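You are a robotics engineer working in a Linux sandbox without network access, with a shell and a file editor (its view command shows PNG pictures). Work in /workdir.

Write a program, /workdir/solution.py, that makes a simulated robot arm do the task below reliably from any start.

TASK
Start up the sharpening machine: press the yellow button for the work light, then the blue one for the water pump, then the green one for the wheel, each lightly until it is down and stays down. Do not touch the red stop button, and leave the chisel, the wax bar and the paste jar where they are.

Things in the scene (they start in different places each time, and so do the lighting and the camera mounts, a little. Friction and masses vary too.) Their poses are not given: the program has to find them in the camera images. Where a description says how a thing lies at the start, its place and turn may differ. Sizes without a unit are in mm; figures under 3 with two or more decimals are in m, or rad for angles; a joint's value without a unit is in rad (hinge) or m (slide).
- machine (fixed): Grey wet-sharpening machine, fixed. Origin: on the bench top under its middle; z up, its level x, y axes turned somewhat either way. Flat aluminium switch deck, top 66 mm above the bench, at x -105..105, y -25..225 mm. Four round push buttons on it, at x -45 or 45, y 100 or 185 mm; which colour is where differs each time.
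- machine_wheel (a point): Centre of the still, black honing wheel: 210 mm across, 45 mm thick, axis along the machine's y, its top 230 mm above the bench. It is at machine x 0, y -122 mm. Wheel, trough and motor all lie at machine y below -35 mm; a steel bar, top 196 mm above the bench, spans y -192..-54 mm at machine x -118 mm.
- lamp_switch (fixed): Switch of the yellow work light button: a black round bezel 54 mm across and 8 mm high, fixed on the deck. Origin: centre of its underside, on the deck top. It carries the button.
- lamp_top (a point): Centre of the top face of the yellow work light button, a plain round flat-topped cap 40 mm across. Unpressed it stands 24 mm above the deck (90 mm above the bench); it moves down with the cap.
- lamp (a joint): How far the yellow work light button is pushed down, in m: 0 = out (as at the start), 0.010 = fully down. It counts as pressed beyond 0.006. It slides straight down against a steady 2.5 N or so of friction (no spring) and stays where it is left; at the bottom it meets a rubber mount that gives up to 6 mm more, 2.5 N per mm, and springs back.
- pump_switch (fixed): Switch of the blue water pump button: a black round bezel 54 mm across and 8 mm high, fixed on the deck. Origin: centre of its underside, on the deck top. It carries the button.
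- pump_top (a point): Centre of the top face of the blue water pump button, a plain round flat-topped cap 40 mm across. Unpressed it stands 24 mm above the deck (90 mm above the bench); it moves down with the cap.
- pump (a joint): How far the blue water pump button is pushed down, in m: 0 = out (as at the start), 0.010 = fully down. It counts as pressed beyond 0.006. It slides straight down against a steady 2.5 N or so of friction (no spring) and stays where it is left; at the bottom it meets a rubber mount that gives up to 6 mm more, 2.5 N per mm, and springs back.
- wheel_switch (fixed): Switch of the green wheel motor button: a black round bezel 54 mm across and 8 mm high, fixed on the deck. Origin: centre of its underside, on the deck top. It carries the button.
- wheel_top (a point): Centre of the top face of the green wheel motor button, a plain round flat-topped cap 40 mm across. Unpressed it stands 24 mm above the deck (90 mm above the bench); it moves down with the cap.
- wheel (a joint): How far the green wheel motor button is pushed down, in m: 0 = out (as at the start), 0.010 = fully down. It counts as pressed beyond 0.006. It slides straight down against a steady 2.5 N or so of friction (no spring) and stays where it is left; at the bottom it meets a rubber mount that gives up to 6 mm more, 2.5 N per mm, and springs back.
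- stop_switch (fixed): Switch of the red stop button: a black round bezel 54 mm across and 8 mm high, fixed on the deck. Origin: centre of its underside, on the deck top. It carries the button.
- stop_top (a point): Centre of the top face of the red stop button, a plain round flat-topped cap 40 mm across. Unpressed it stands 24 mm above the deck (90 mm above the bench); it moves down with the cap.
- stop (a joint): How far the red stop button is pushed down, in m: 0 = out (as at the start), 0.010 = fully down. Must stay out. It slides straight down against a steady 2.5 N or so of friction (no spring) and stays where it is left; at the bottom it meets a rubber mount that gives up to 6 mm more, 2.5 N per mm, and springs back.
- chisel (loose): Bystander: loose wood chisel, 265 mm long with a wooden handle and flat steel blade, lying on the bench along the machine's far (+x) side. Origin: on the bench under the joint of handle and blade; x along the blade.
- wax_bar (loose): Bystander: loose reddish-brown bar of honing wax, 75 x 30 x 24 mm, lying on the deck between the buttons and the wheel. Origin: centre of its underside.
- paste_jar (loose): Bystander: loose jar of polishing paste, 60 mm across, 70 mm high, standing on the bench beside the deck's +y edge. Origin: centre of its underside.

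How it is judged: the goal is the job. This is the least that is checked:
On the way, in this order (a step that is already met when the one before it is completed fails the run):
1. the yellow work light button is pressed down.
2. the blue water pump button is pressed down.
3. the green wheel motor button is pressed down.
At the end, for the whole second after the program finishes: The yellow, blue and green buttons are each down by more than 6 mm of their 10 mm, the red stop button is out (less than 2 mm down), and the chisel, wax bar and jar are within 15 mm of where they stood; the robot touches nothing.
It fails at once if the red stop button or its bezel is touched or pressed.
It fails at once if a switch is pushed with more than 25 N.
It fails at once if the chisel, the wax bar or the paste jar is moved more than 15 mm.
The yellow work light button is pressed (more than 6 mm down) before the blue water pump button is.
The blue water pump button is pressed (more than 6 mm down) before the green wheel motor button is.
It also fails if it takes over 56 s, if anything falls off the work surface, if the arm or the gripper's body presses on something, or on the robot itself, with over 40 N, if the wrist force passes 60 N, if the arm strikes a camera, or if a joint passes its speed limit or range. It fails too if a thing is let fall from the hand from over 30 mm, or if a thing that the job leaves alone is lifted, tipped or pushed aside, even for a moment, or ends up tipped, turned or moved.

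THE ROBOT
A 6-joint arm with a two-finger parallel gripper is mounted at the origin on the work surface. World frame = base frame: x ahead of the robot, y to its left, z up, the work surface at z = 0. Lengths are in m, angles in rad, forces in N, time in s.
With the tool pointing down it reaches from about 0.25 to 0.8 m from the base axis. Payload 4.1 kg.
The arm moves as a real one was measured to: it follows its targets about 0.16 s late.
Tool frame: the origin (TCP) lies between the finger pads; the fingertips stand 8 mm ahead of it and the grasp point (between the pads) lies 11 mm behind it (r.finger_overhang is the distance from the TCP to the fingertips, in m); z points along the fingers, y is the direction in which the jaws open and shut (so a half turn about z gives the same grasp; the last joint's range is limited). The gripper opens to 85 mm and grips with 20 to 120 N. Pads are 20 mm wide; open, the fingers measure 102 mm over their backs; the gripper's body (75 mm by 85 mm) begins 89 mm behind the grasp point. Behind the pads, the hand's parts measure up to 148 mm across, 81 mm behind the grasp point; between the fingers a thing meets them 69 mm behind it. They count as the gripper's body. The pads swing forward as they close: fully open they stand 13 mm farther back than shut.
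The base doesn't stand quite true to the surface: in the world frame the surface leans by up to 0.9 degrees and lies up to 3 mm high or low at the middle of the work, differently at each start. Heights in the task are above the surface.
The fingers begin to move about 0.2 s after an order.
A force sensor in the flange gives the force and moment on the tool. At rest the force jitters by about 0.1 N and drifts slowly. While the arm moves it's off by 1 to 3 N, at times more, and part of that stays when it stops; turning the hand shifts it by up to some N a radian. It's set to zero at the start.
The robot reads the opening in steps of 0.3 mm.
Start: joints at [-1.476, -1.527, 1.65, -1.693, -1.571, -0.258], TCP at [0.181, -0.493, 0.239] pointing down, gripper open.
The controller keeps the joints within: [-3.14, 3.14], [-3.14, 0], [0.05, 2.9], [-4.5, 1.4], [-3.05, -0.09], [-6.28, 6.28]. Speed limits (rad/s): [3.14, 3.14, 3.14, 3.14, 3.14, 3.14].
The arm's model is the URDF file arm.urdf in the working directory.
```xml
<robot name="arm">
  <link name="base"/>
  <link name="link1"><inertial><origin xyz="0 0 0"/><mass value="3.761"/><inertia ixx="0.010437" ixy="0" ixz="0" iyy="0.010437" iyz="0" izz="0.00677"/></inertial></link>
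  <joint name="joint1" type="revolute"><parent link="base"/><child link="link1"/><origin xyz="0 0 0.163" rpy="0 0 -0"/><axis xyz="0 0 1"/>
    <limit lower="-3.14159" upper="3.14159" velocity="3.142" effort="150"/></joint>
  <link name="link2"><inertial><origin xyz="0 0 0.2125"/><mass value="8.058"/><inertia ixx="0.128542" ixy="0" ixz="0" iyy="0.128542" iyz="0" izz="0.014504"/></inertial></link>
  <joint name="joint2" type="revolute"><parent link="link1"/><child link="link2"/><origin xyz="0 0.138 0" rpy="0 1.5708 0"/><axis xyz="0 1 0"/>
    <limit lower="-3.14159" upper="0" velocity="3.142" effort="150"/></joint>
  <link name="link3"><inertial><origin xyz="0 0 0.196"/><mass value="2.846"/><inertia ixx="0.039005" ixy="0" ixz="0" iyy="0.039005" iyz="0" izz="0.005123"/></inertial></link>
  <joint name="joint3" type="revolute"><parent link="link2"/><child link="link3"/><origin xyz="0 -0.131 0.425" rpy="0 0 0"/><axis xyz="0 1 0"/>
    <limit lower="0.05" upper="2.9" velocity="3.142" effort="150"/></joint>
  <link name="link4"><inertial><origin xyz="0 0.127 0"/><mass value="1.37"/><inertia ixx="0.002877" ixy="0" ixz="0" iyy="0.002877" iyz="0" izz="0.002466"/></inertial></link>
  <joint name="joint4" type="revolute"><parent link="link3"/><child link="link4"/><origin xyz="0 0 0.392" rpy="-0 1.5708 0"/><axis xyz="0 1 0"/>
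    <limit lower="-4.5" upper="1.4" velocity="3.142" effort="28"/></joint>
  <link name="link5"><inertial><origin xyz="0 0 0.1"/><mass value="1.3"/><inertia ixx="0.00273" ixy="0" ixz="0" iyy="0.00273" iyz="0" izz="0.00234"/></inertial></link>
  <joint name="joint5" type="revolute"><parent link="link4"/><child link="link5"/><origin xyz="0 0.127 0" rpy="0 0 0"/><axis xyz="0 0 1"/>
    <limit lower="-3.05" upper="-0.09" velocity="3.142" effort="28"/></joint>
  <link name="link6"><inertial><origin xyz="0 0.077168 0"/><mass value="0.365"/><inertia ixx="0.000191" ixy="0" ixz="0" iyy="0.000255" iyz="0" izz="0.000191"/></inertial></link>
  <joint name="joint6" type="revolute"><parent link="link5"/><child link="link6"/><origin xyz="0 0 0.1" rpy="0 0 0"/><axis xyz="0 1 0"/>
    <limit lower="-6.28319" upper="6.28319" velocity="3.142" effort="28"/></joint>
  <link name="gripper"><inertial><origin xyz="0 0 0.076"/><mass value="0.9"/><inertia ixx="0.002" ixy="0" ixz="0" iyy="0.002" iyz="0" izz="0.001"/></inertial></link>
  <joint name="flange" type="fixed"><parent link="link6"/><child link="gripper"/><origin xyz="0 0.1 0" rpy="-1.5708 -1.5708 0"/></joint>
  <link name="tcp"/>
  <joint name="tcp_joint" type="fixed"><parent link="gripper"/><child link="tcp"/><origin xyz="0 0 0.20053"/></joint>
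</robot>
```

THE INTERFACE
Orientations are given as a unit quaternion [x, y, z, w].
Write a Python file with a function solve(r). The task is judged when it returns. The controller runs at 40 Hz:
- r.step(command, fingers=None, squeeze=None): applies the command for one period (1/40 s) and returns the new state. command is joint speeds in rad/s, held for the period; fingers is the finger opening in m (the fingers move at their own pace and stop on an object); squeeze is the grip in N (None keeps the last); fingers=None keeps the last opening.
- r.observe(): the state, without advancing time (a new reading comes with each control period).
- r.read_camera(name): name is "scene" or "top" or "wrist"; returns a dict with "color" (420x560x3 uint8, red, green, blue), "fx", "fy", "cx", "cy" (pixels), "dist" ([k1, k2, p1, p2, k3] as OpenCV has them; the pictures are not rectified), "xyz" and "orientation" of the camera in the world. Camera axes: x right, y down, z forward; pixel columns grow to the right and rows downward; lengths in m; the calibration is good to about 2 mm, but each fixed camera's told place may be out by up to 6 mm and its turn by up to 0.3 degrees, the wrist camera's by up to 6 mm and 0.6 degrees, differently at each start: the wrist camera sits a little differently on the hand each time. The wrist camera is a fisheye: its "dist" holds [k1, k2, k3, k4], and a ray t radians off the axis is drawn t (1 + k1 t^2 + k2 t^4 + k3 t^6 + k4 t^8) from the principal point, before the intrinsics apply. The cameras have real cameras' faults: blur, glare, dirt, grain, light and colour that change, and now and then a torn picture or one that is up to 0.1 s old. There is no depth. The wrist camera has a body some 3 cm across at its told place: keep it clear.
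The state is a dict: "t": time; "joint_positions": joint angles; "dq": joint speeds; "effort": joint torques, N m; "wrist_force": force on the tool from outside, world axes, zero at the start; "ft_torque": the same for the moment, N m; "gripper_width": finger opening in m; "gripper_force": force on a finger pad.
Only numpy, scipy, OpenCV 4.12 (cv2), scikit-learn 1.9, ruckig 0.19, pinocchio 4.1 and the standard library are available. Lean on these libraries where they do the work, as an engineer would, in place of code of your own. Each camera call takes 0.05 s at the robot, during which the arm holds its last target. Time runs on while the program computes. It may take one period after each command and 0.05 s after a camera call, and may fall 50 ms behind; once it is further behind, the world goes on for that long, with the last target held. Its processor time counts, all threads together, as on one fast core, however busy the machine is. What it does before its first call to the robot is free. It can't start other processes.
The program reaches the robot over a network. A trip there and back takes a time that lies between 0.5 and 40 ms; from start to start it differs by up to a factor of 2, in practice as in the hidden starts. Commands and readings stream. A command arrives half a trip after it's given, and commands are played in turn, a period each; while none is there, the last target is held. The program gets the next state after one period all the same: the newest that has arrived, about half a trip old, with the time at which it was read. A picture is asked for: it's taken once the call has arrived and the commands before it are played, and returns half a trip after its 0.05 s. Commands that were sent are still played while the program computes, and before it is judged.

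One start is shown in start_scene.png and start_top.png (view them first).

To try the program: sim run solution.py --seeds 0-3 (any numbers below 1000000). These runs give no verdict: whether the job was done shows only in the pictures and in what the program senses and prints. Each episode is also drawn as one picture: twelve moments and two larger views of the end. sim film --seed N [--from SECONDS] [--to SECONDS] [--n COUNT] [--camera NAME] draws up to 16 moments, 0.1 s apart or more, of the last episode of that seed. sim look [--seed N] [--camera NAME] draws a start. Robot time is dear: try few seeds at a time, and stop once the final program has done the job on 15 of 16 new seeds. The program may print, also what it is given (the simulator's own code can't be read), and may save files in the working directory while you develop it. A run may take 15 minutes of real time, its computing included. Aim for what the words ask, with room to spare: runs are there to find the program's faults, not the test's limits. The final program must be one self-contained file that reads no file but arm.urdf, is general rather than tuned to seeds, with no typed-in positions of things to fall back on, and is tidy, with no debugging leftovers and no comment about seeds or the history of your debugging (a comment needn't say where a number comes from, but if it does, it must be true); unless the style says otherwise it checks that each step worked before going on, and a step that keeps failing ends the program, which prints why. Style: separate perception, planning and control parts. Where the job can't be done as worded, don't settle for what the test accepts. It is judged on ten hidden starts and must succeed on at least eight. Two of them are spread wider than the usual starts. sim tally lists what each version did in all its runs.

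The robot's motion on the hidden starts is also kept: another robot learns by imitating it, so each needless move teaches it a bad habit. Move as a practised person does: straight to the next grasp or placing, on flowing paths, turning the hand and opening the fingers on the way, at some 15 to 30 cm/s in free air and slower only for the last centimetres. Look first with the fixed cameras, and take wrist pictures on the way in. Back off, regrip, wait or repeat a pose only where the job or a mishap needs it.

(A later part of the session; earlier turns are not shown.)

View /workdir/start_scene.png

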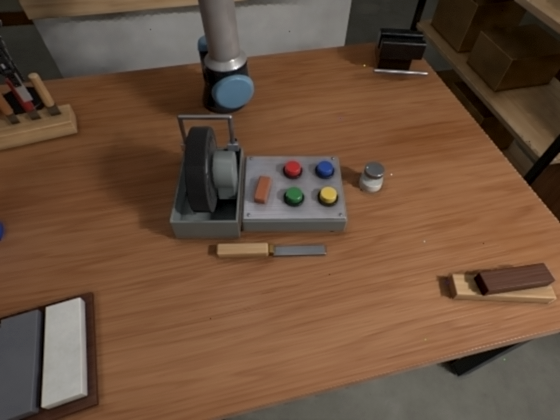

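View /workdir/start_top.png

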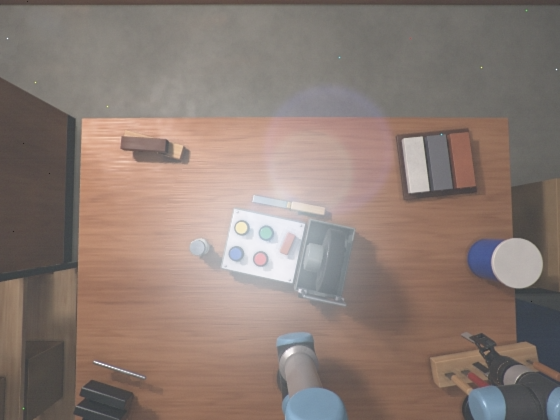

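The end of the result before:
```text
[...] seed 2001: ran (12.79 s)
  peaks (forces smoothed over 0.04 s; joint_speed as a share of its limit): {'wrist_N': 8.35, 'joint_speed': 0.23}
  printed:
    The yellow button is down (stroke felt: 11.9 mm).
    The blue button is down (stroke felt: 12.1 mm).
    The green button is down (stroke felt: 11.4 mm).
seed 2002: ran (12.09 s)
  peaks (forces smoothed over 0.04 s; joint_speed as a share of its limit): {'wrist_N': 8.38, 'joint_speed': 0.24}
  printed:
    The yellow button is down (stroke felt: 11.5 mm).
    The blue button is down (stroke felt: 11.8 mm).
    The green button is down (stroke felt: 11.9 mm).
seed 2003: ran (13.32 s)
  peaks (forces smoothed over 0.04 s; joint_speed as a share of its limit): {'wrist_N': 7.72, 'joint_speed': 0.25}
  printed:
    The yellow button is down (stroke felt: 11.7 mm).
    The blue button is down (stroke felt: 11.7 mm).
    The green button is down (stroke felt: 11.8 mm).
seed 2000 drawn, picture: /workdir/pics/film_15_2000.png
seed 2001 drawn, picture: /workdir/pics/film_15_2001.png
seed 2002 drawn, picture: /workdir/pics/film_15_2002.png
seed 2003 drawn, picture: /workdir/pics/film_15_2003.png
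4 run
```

```bash
cd /workdir; sim tally; ls pics; md5sum solution.py
```

View /workdir/pics/film_15_2002.png

```text
version 1, cap.py: 6 runs, on seeds 0-5; peak wrist force 0 N, highest fall 0 mm, largest shift of a thing to be left alone 0 mm
version 2, dev.py: 2 runs, on seeds 0-1; peak wrist force 9 N, highest fall 0 mm, largest shift of a thing to be left alone 0 mm
version 3, dev.py: 3 runs, on seeds 116,120,129; peak wrist force 9 N, highest fall 0 mm, largest shift of a thing to be left alone 0 mm
version 4, solution.py as it stands: 4 runs, on seeds 2000-2003; peak wrist force 8 N, highest fall 0 mm, largest shift of a thing to be left alone 0 mm
film_10_120.png
film_11_129.png
film_15_2000.png
film_15_2001.png
film_15_2002.png
film_15_2003.png
film_8_0.png
film_8_1.png
film_9_116.png
look_1.png
look_2.png
077465a1aa8c4bd05964a6c9985e473f  solution.py
```

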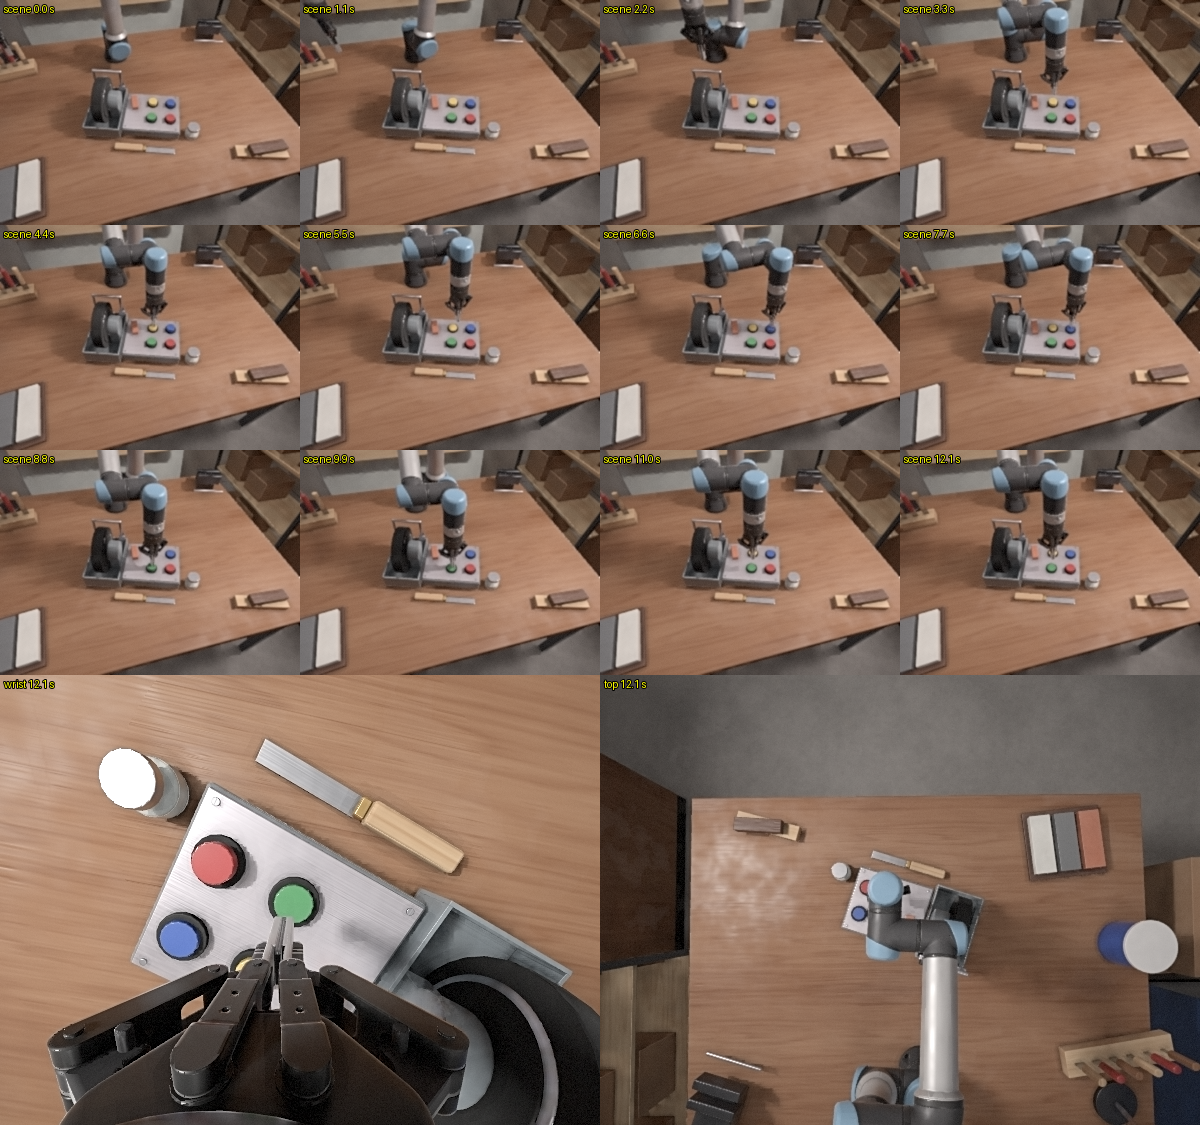

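```bash
cd /workdir; sim run solution.py --seeds 2004-2009 | grep -v drawn; sim run solution.py --seeds 2010-2015 | grep -v drawn; sim tally
python3 - <<'E'
import cv2,glob,numpy as np
W=[];S=[]
for s in range(2000,2016):
    im=cv2.imread(glob.glob(f'pics/film_*_{s}.png')[0]); w=im[675:,:600].copy(); cv2.putText(w,str(s),(500,25),0,.8,(0,255,255),2); W.append(cv2.resize(w,(500,375)))
    t=[im[225*(i//4)+45:225*(i//4)+165,300*(i%4)+95:300*(i%4)+235] for i in (4,6,7,9)]
    S.append(cv2.resize(np.hstack(t),None,fx=1.75,fy=1.75,interpolation=cv2.INTER_CUBIC))
cv2.imwrite('w.png',np.vstack([np.hstack(W[i:i+4]) for i in range(0,16,4)]))
cv2.imwrite('m.png',np.hstack([np.vstack(S[:8]),np.zeros((1680,20,3),np.uint8),np.vstack(S[8:])]))
E
```

View /workdir/w.png

View /workdir/m.png

```text
seed 2004: ran (12.22 s)
  peaks (forces smoothed over 0.04 s; joint_speed as a share of its limit): {'wrist_N': 8.44, 'joint_speed': 0.24}
  printed:
    The yellow button is down (stroke felt: 11.7 mm).
    The blue button is down (stroke felt: 11.8 mm).
    The green button is down (stroke felt: 11.6 mm).
seed 2005: ran (12.62 s)
  peaks (forces smoothed over 0.04 s; joint_speed as a share of its limit): {'wrist_N': 7.67, 'joint_speed': 0.25}
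  printed:
    The yellow button is down (stroke felt: 11.7 mm).
    The blue button is down (stroke felt: 11.8 mm).
    The green button is down (stroke felt: 11.9 mm).
seed 2006: ran (13.02 s)
  peaks (forces smoothed over 0.04 s; joint_speed as a share of its limit): {'wrist_N': 7.64, 'joint_speed': 0.21}
  printed:
    The yellow button is down (stroke felt: 11.8 mm).
    The blue button is down (stroke felt: 11.7 mm).
    The green button is down (stroke felt: 11.7 mm).
seed 2007: ran (12.55 s)
  peaks (forces smoothed over 0.04 s; joint_speed as a share of its limit): {'wrist_N': 7.75, 'joint_speed': 0.25}
  printed:
    The yellow button is down (stroke felt: 11.7 mm).
    The blue button is down (stroke felt: 12.0 mm).
    The green button is down (stroke felt: 11.7 mm).
seed 2008: ran (12.22 s)
  peaks (forces smoothed over 0.04 s; joint_speed as a share of its limit): {'wrist_N': 8.01, 'joint_speed': 0.21}
  printed:
    The yellow button is down (stroke felt: 11.4 mm).
    The blue button is down (stroke felt: 11.7 mm).
    The green button is down (stroke felt: 11.5 mm).
seed 2009: ran (12.43 s)
  peaks (forces smoothed over 0.04 s; joint_speed as a share of its limit): {'wrist_N': 8.94, 'joint_speed': 0.23}
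  printed:
    The yellow button is down (stroke felt: 11.9 mm).
    The blue button is down (stroke felt: 11.9 mm).
    The green button is down (stroke felt: 11.8 mm).
6 run
seed 2010: ran (13.05 s)
  peaks (forces smoothed over 0.04 s; joint_speed as a share of its limit): {'wrist_N': 7.79, 'joint_speed': 0.21}
  printed:
    The yellow button is down (stroke felt: 11.6 mm).
    The blue button is down (stroke felt: 11.9 mm).
    The green button is down (stroke felt: 11.8 mm).
seed 2011: ran (12.49 s)
  peaks (forces smoothed over 0.04 s; joint_speed as a share of its limit): {'wrist_N': 8.12, 'joint_speed': 0.24}
  printed:
    The yellow button is down (stroke felt: 12.0 mm).
    The blue button is down (stroke felt: 11.6 mm).
    The green button is down (stroke felt: 11.8 mm).
seed 2012: ran (12.91 s)
  peaks (forces smoothed over 0.04 s; joint_speed as a share of its limit): {'wrist_N': 8.17, 'joint_speed': 0.24}
  printed:
    The yellow button is down (stroke felt: 11.3 mm).
    The blue button is down (stroke felt: 11.6 mm).
    The green button is down (stroke felt: 11.8 mm).
seed 2013: ran (11.6 s)
  peaks (forces smoothed over 0.04 s; joint_speed as a share of its limit): {'wrist_N': 8.44, 'joint_speed': 0.26}
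  printed:
    The yellow button is down (stroke felt: 11.5 mm).
    The blue button is down (stroke felt: 11.2 mm).
    The green button is down (stroke felt: 11.9 mm).
seed 2014: ran (12.81 s)
  peaks (forces smoothed over 0.04 s; joint_speed as a share of its limit): {'wrist_N': 7.82, 'joint_speed': 0.23}
  printed:
    The yellow button is down (stroke felt: 11.7 mm).
    The blue button is down (stroke felt: 11.9 mm).
    The green button is down (stroke felt: 11.9 mm).
seed 2015: ran (12.6 s)
  peaks (forces smoothed over 0.04 s; joint_speed as a share of its limit): {'wrist_N': 7.59, 'joint_speed': 0.22}
  printed:
    The yellow button is down (stroke felt: 12.0 mm).
    The blue button is down (stroke felt: 11.4 mm).
    The green button is down (stroke felt: 11.6 mm).
6 run
version 1, cap.py: 6 runs, on seeds 0-5; peak wrist force 0 N, highest fall 0 mm, largest shift of a thing to be left alone 0 mm
version 2, dev.py: 2 runs, on seeds 0-1; peak wrist force 9 N, highest fall 0 mm, largest shift of a thing to be left alone 0 mm
version 3, dev.py: 3 runs, on seeds 116,120,129; peak wrist force 9 N, highest fall 0 mm, largest shift of a thing to be left alone 0 mm
version 4, solution.py as it stands: 16 runs, on seeds 2000-2015; peak wrist force 9 N, highest fall 0 mm, largest shift of a thing to be left alone 0 mm
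```

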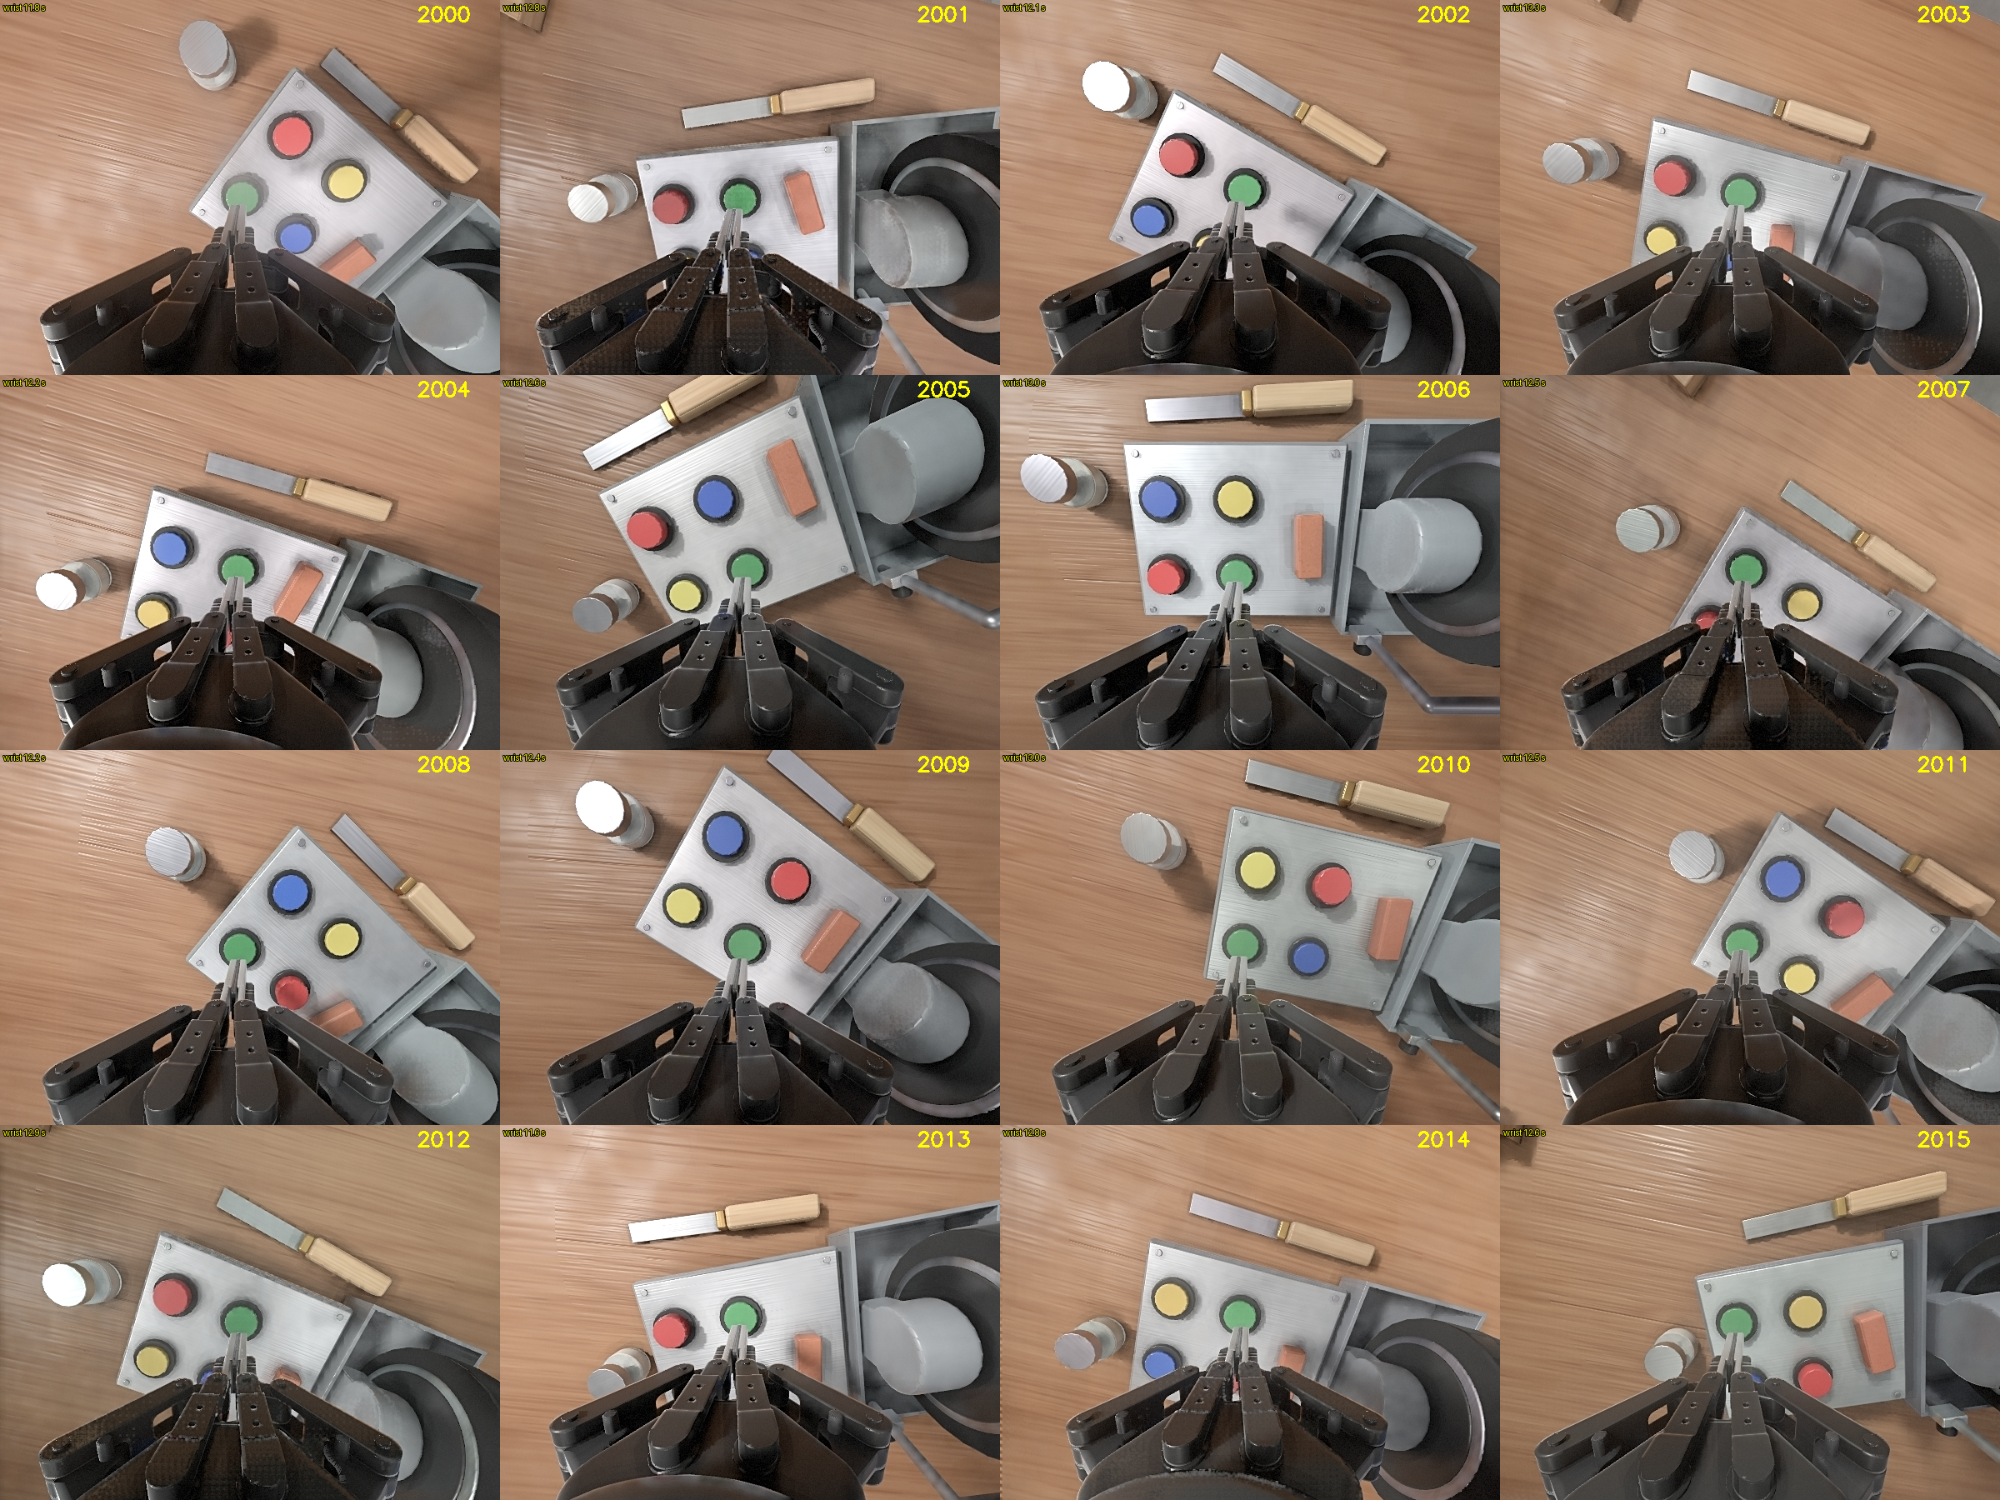

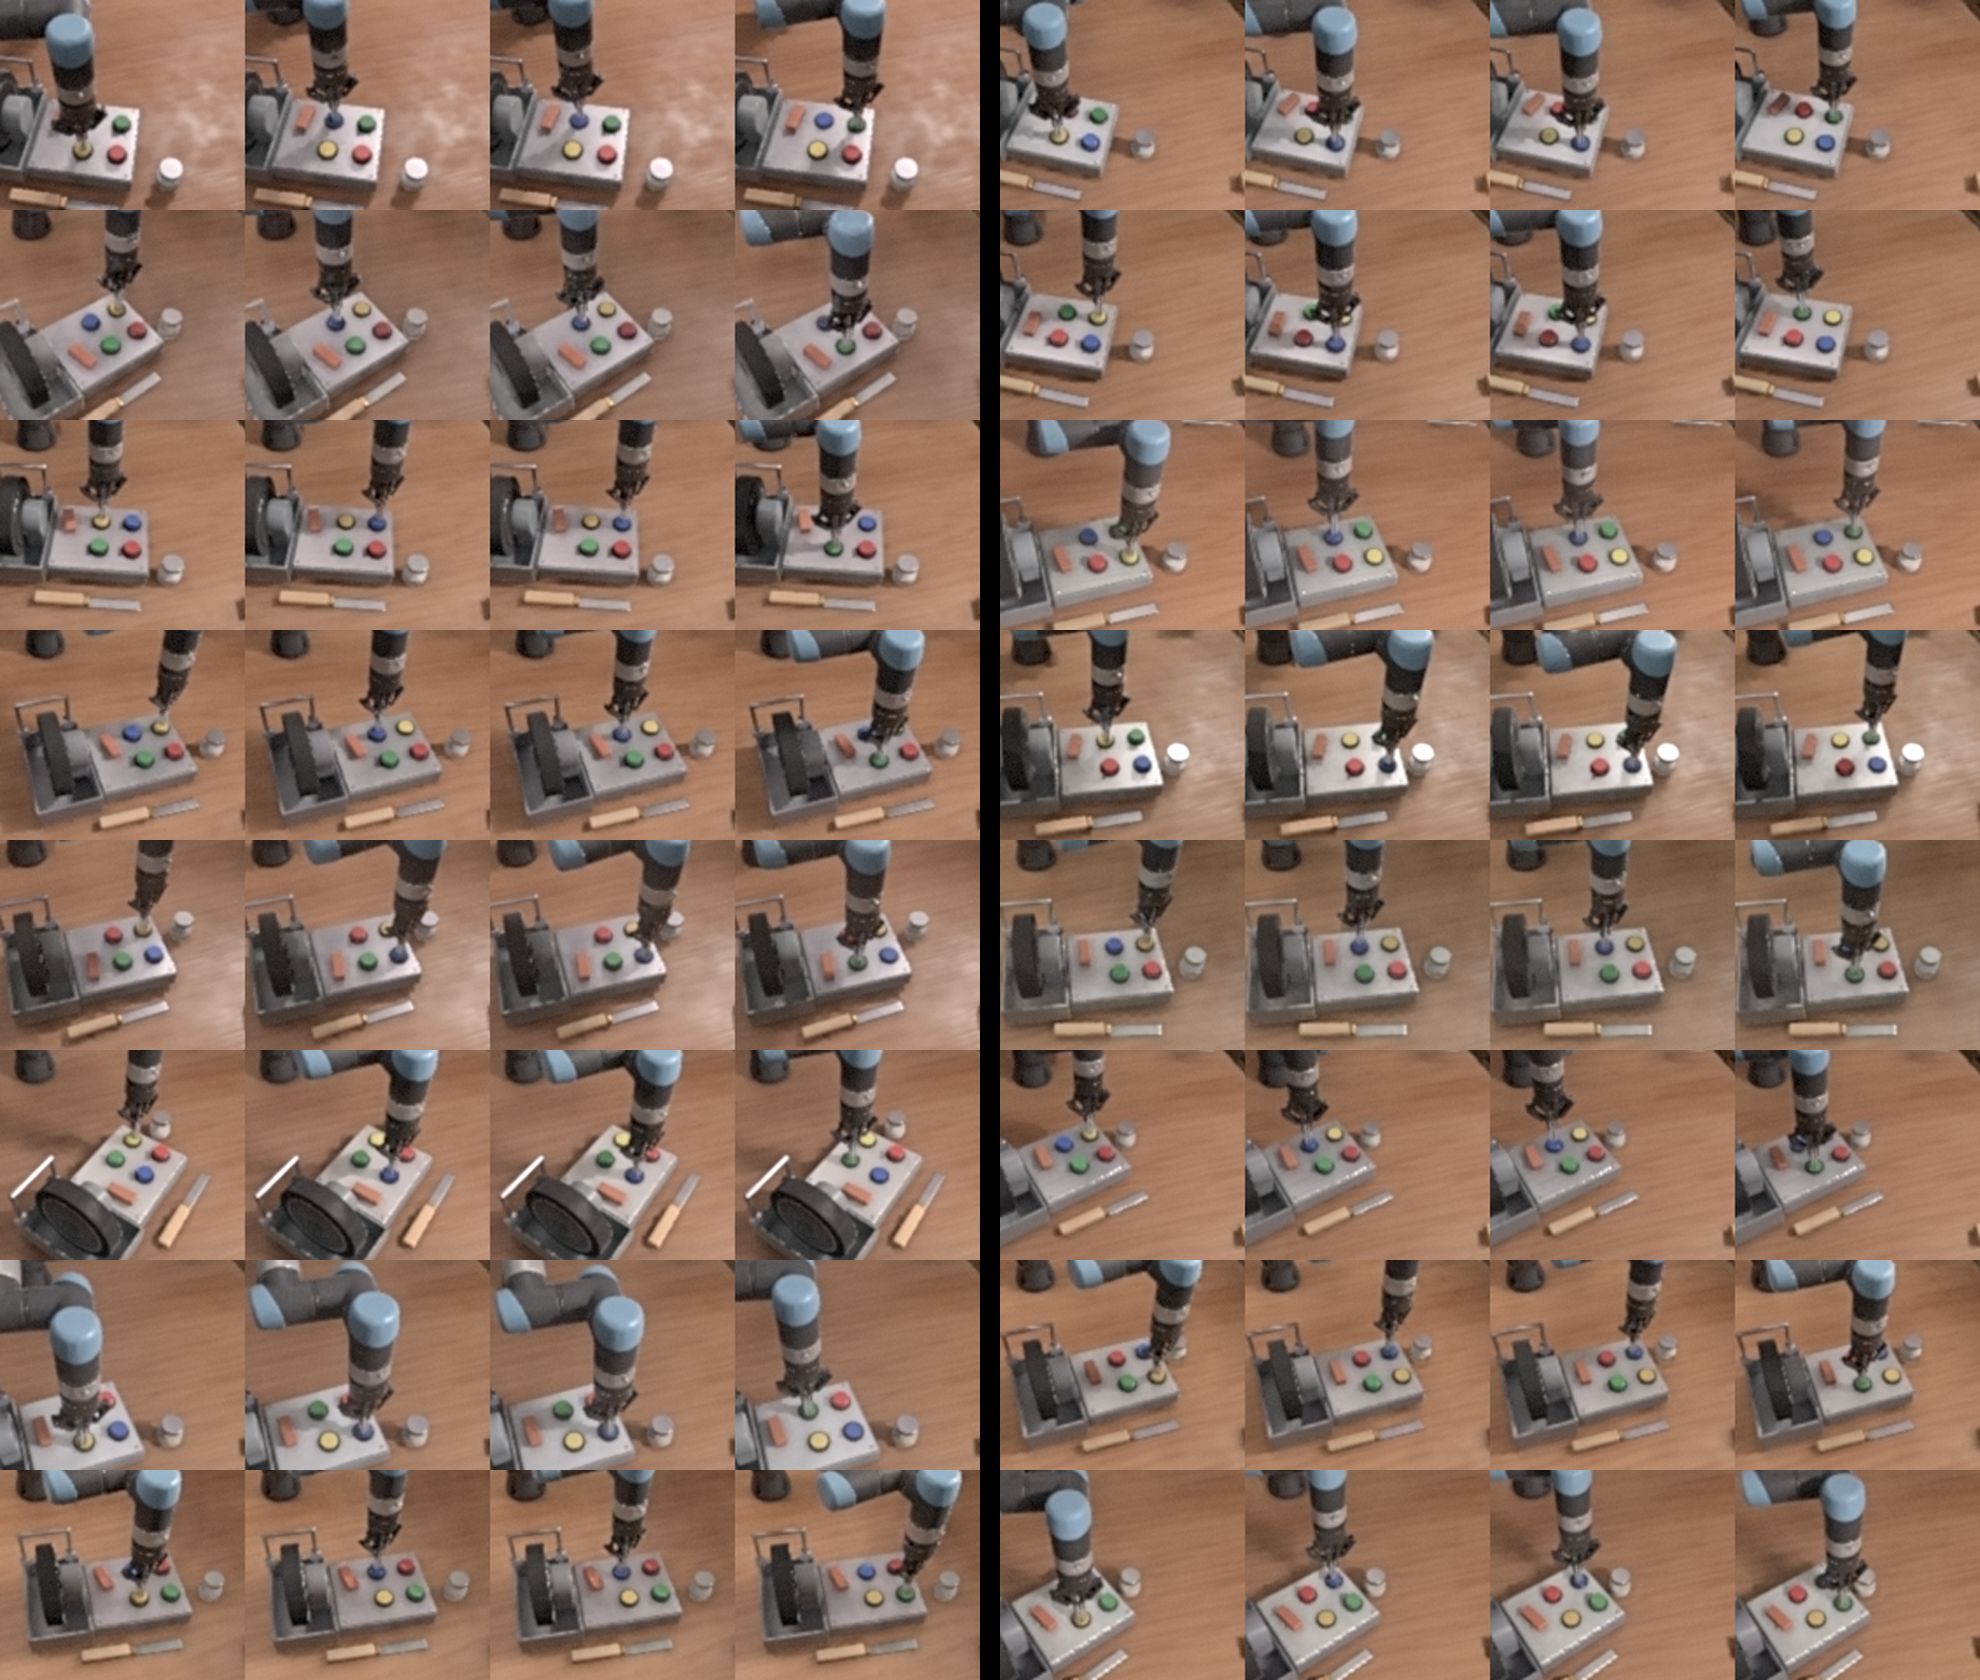

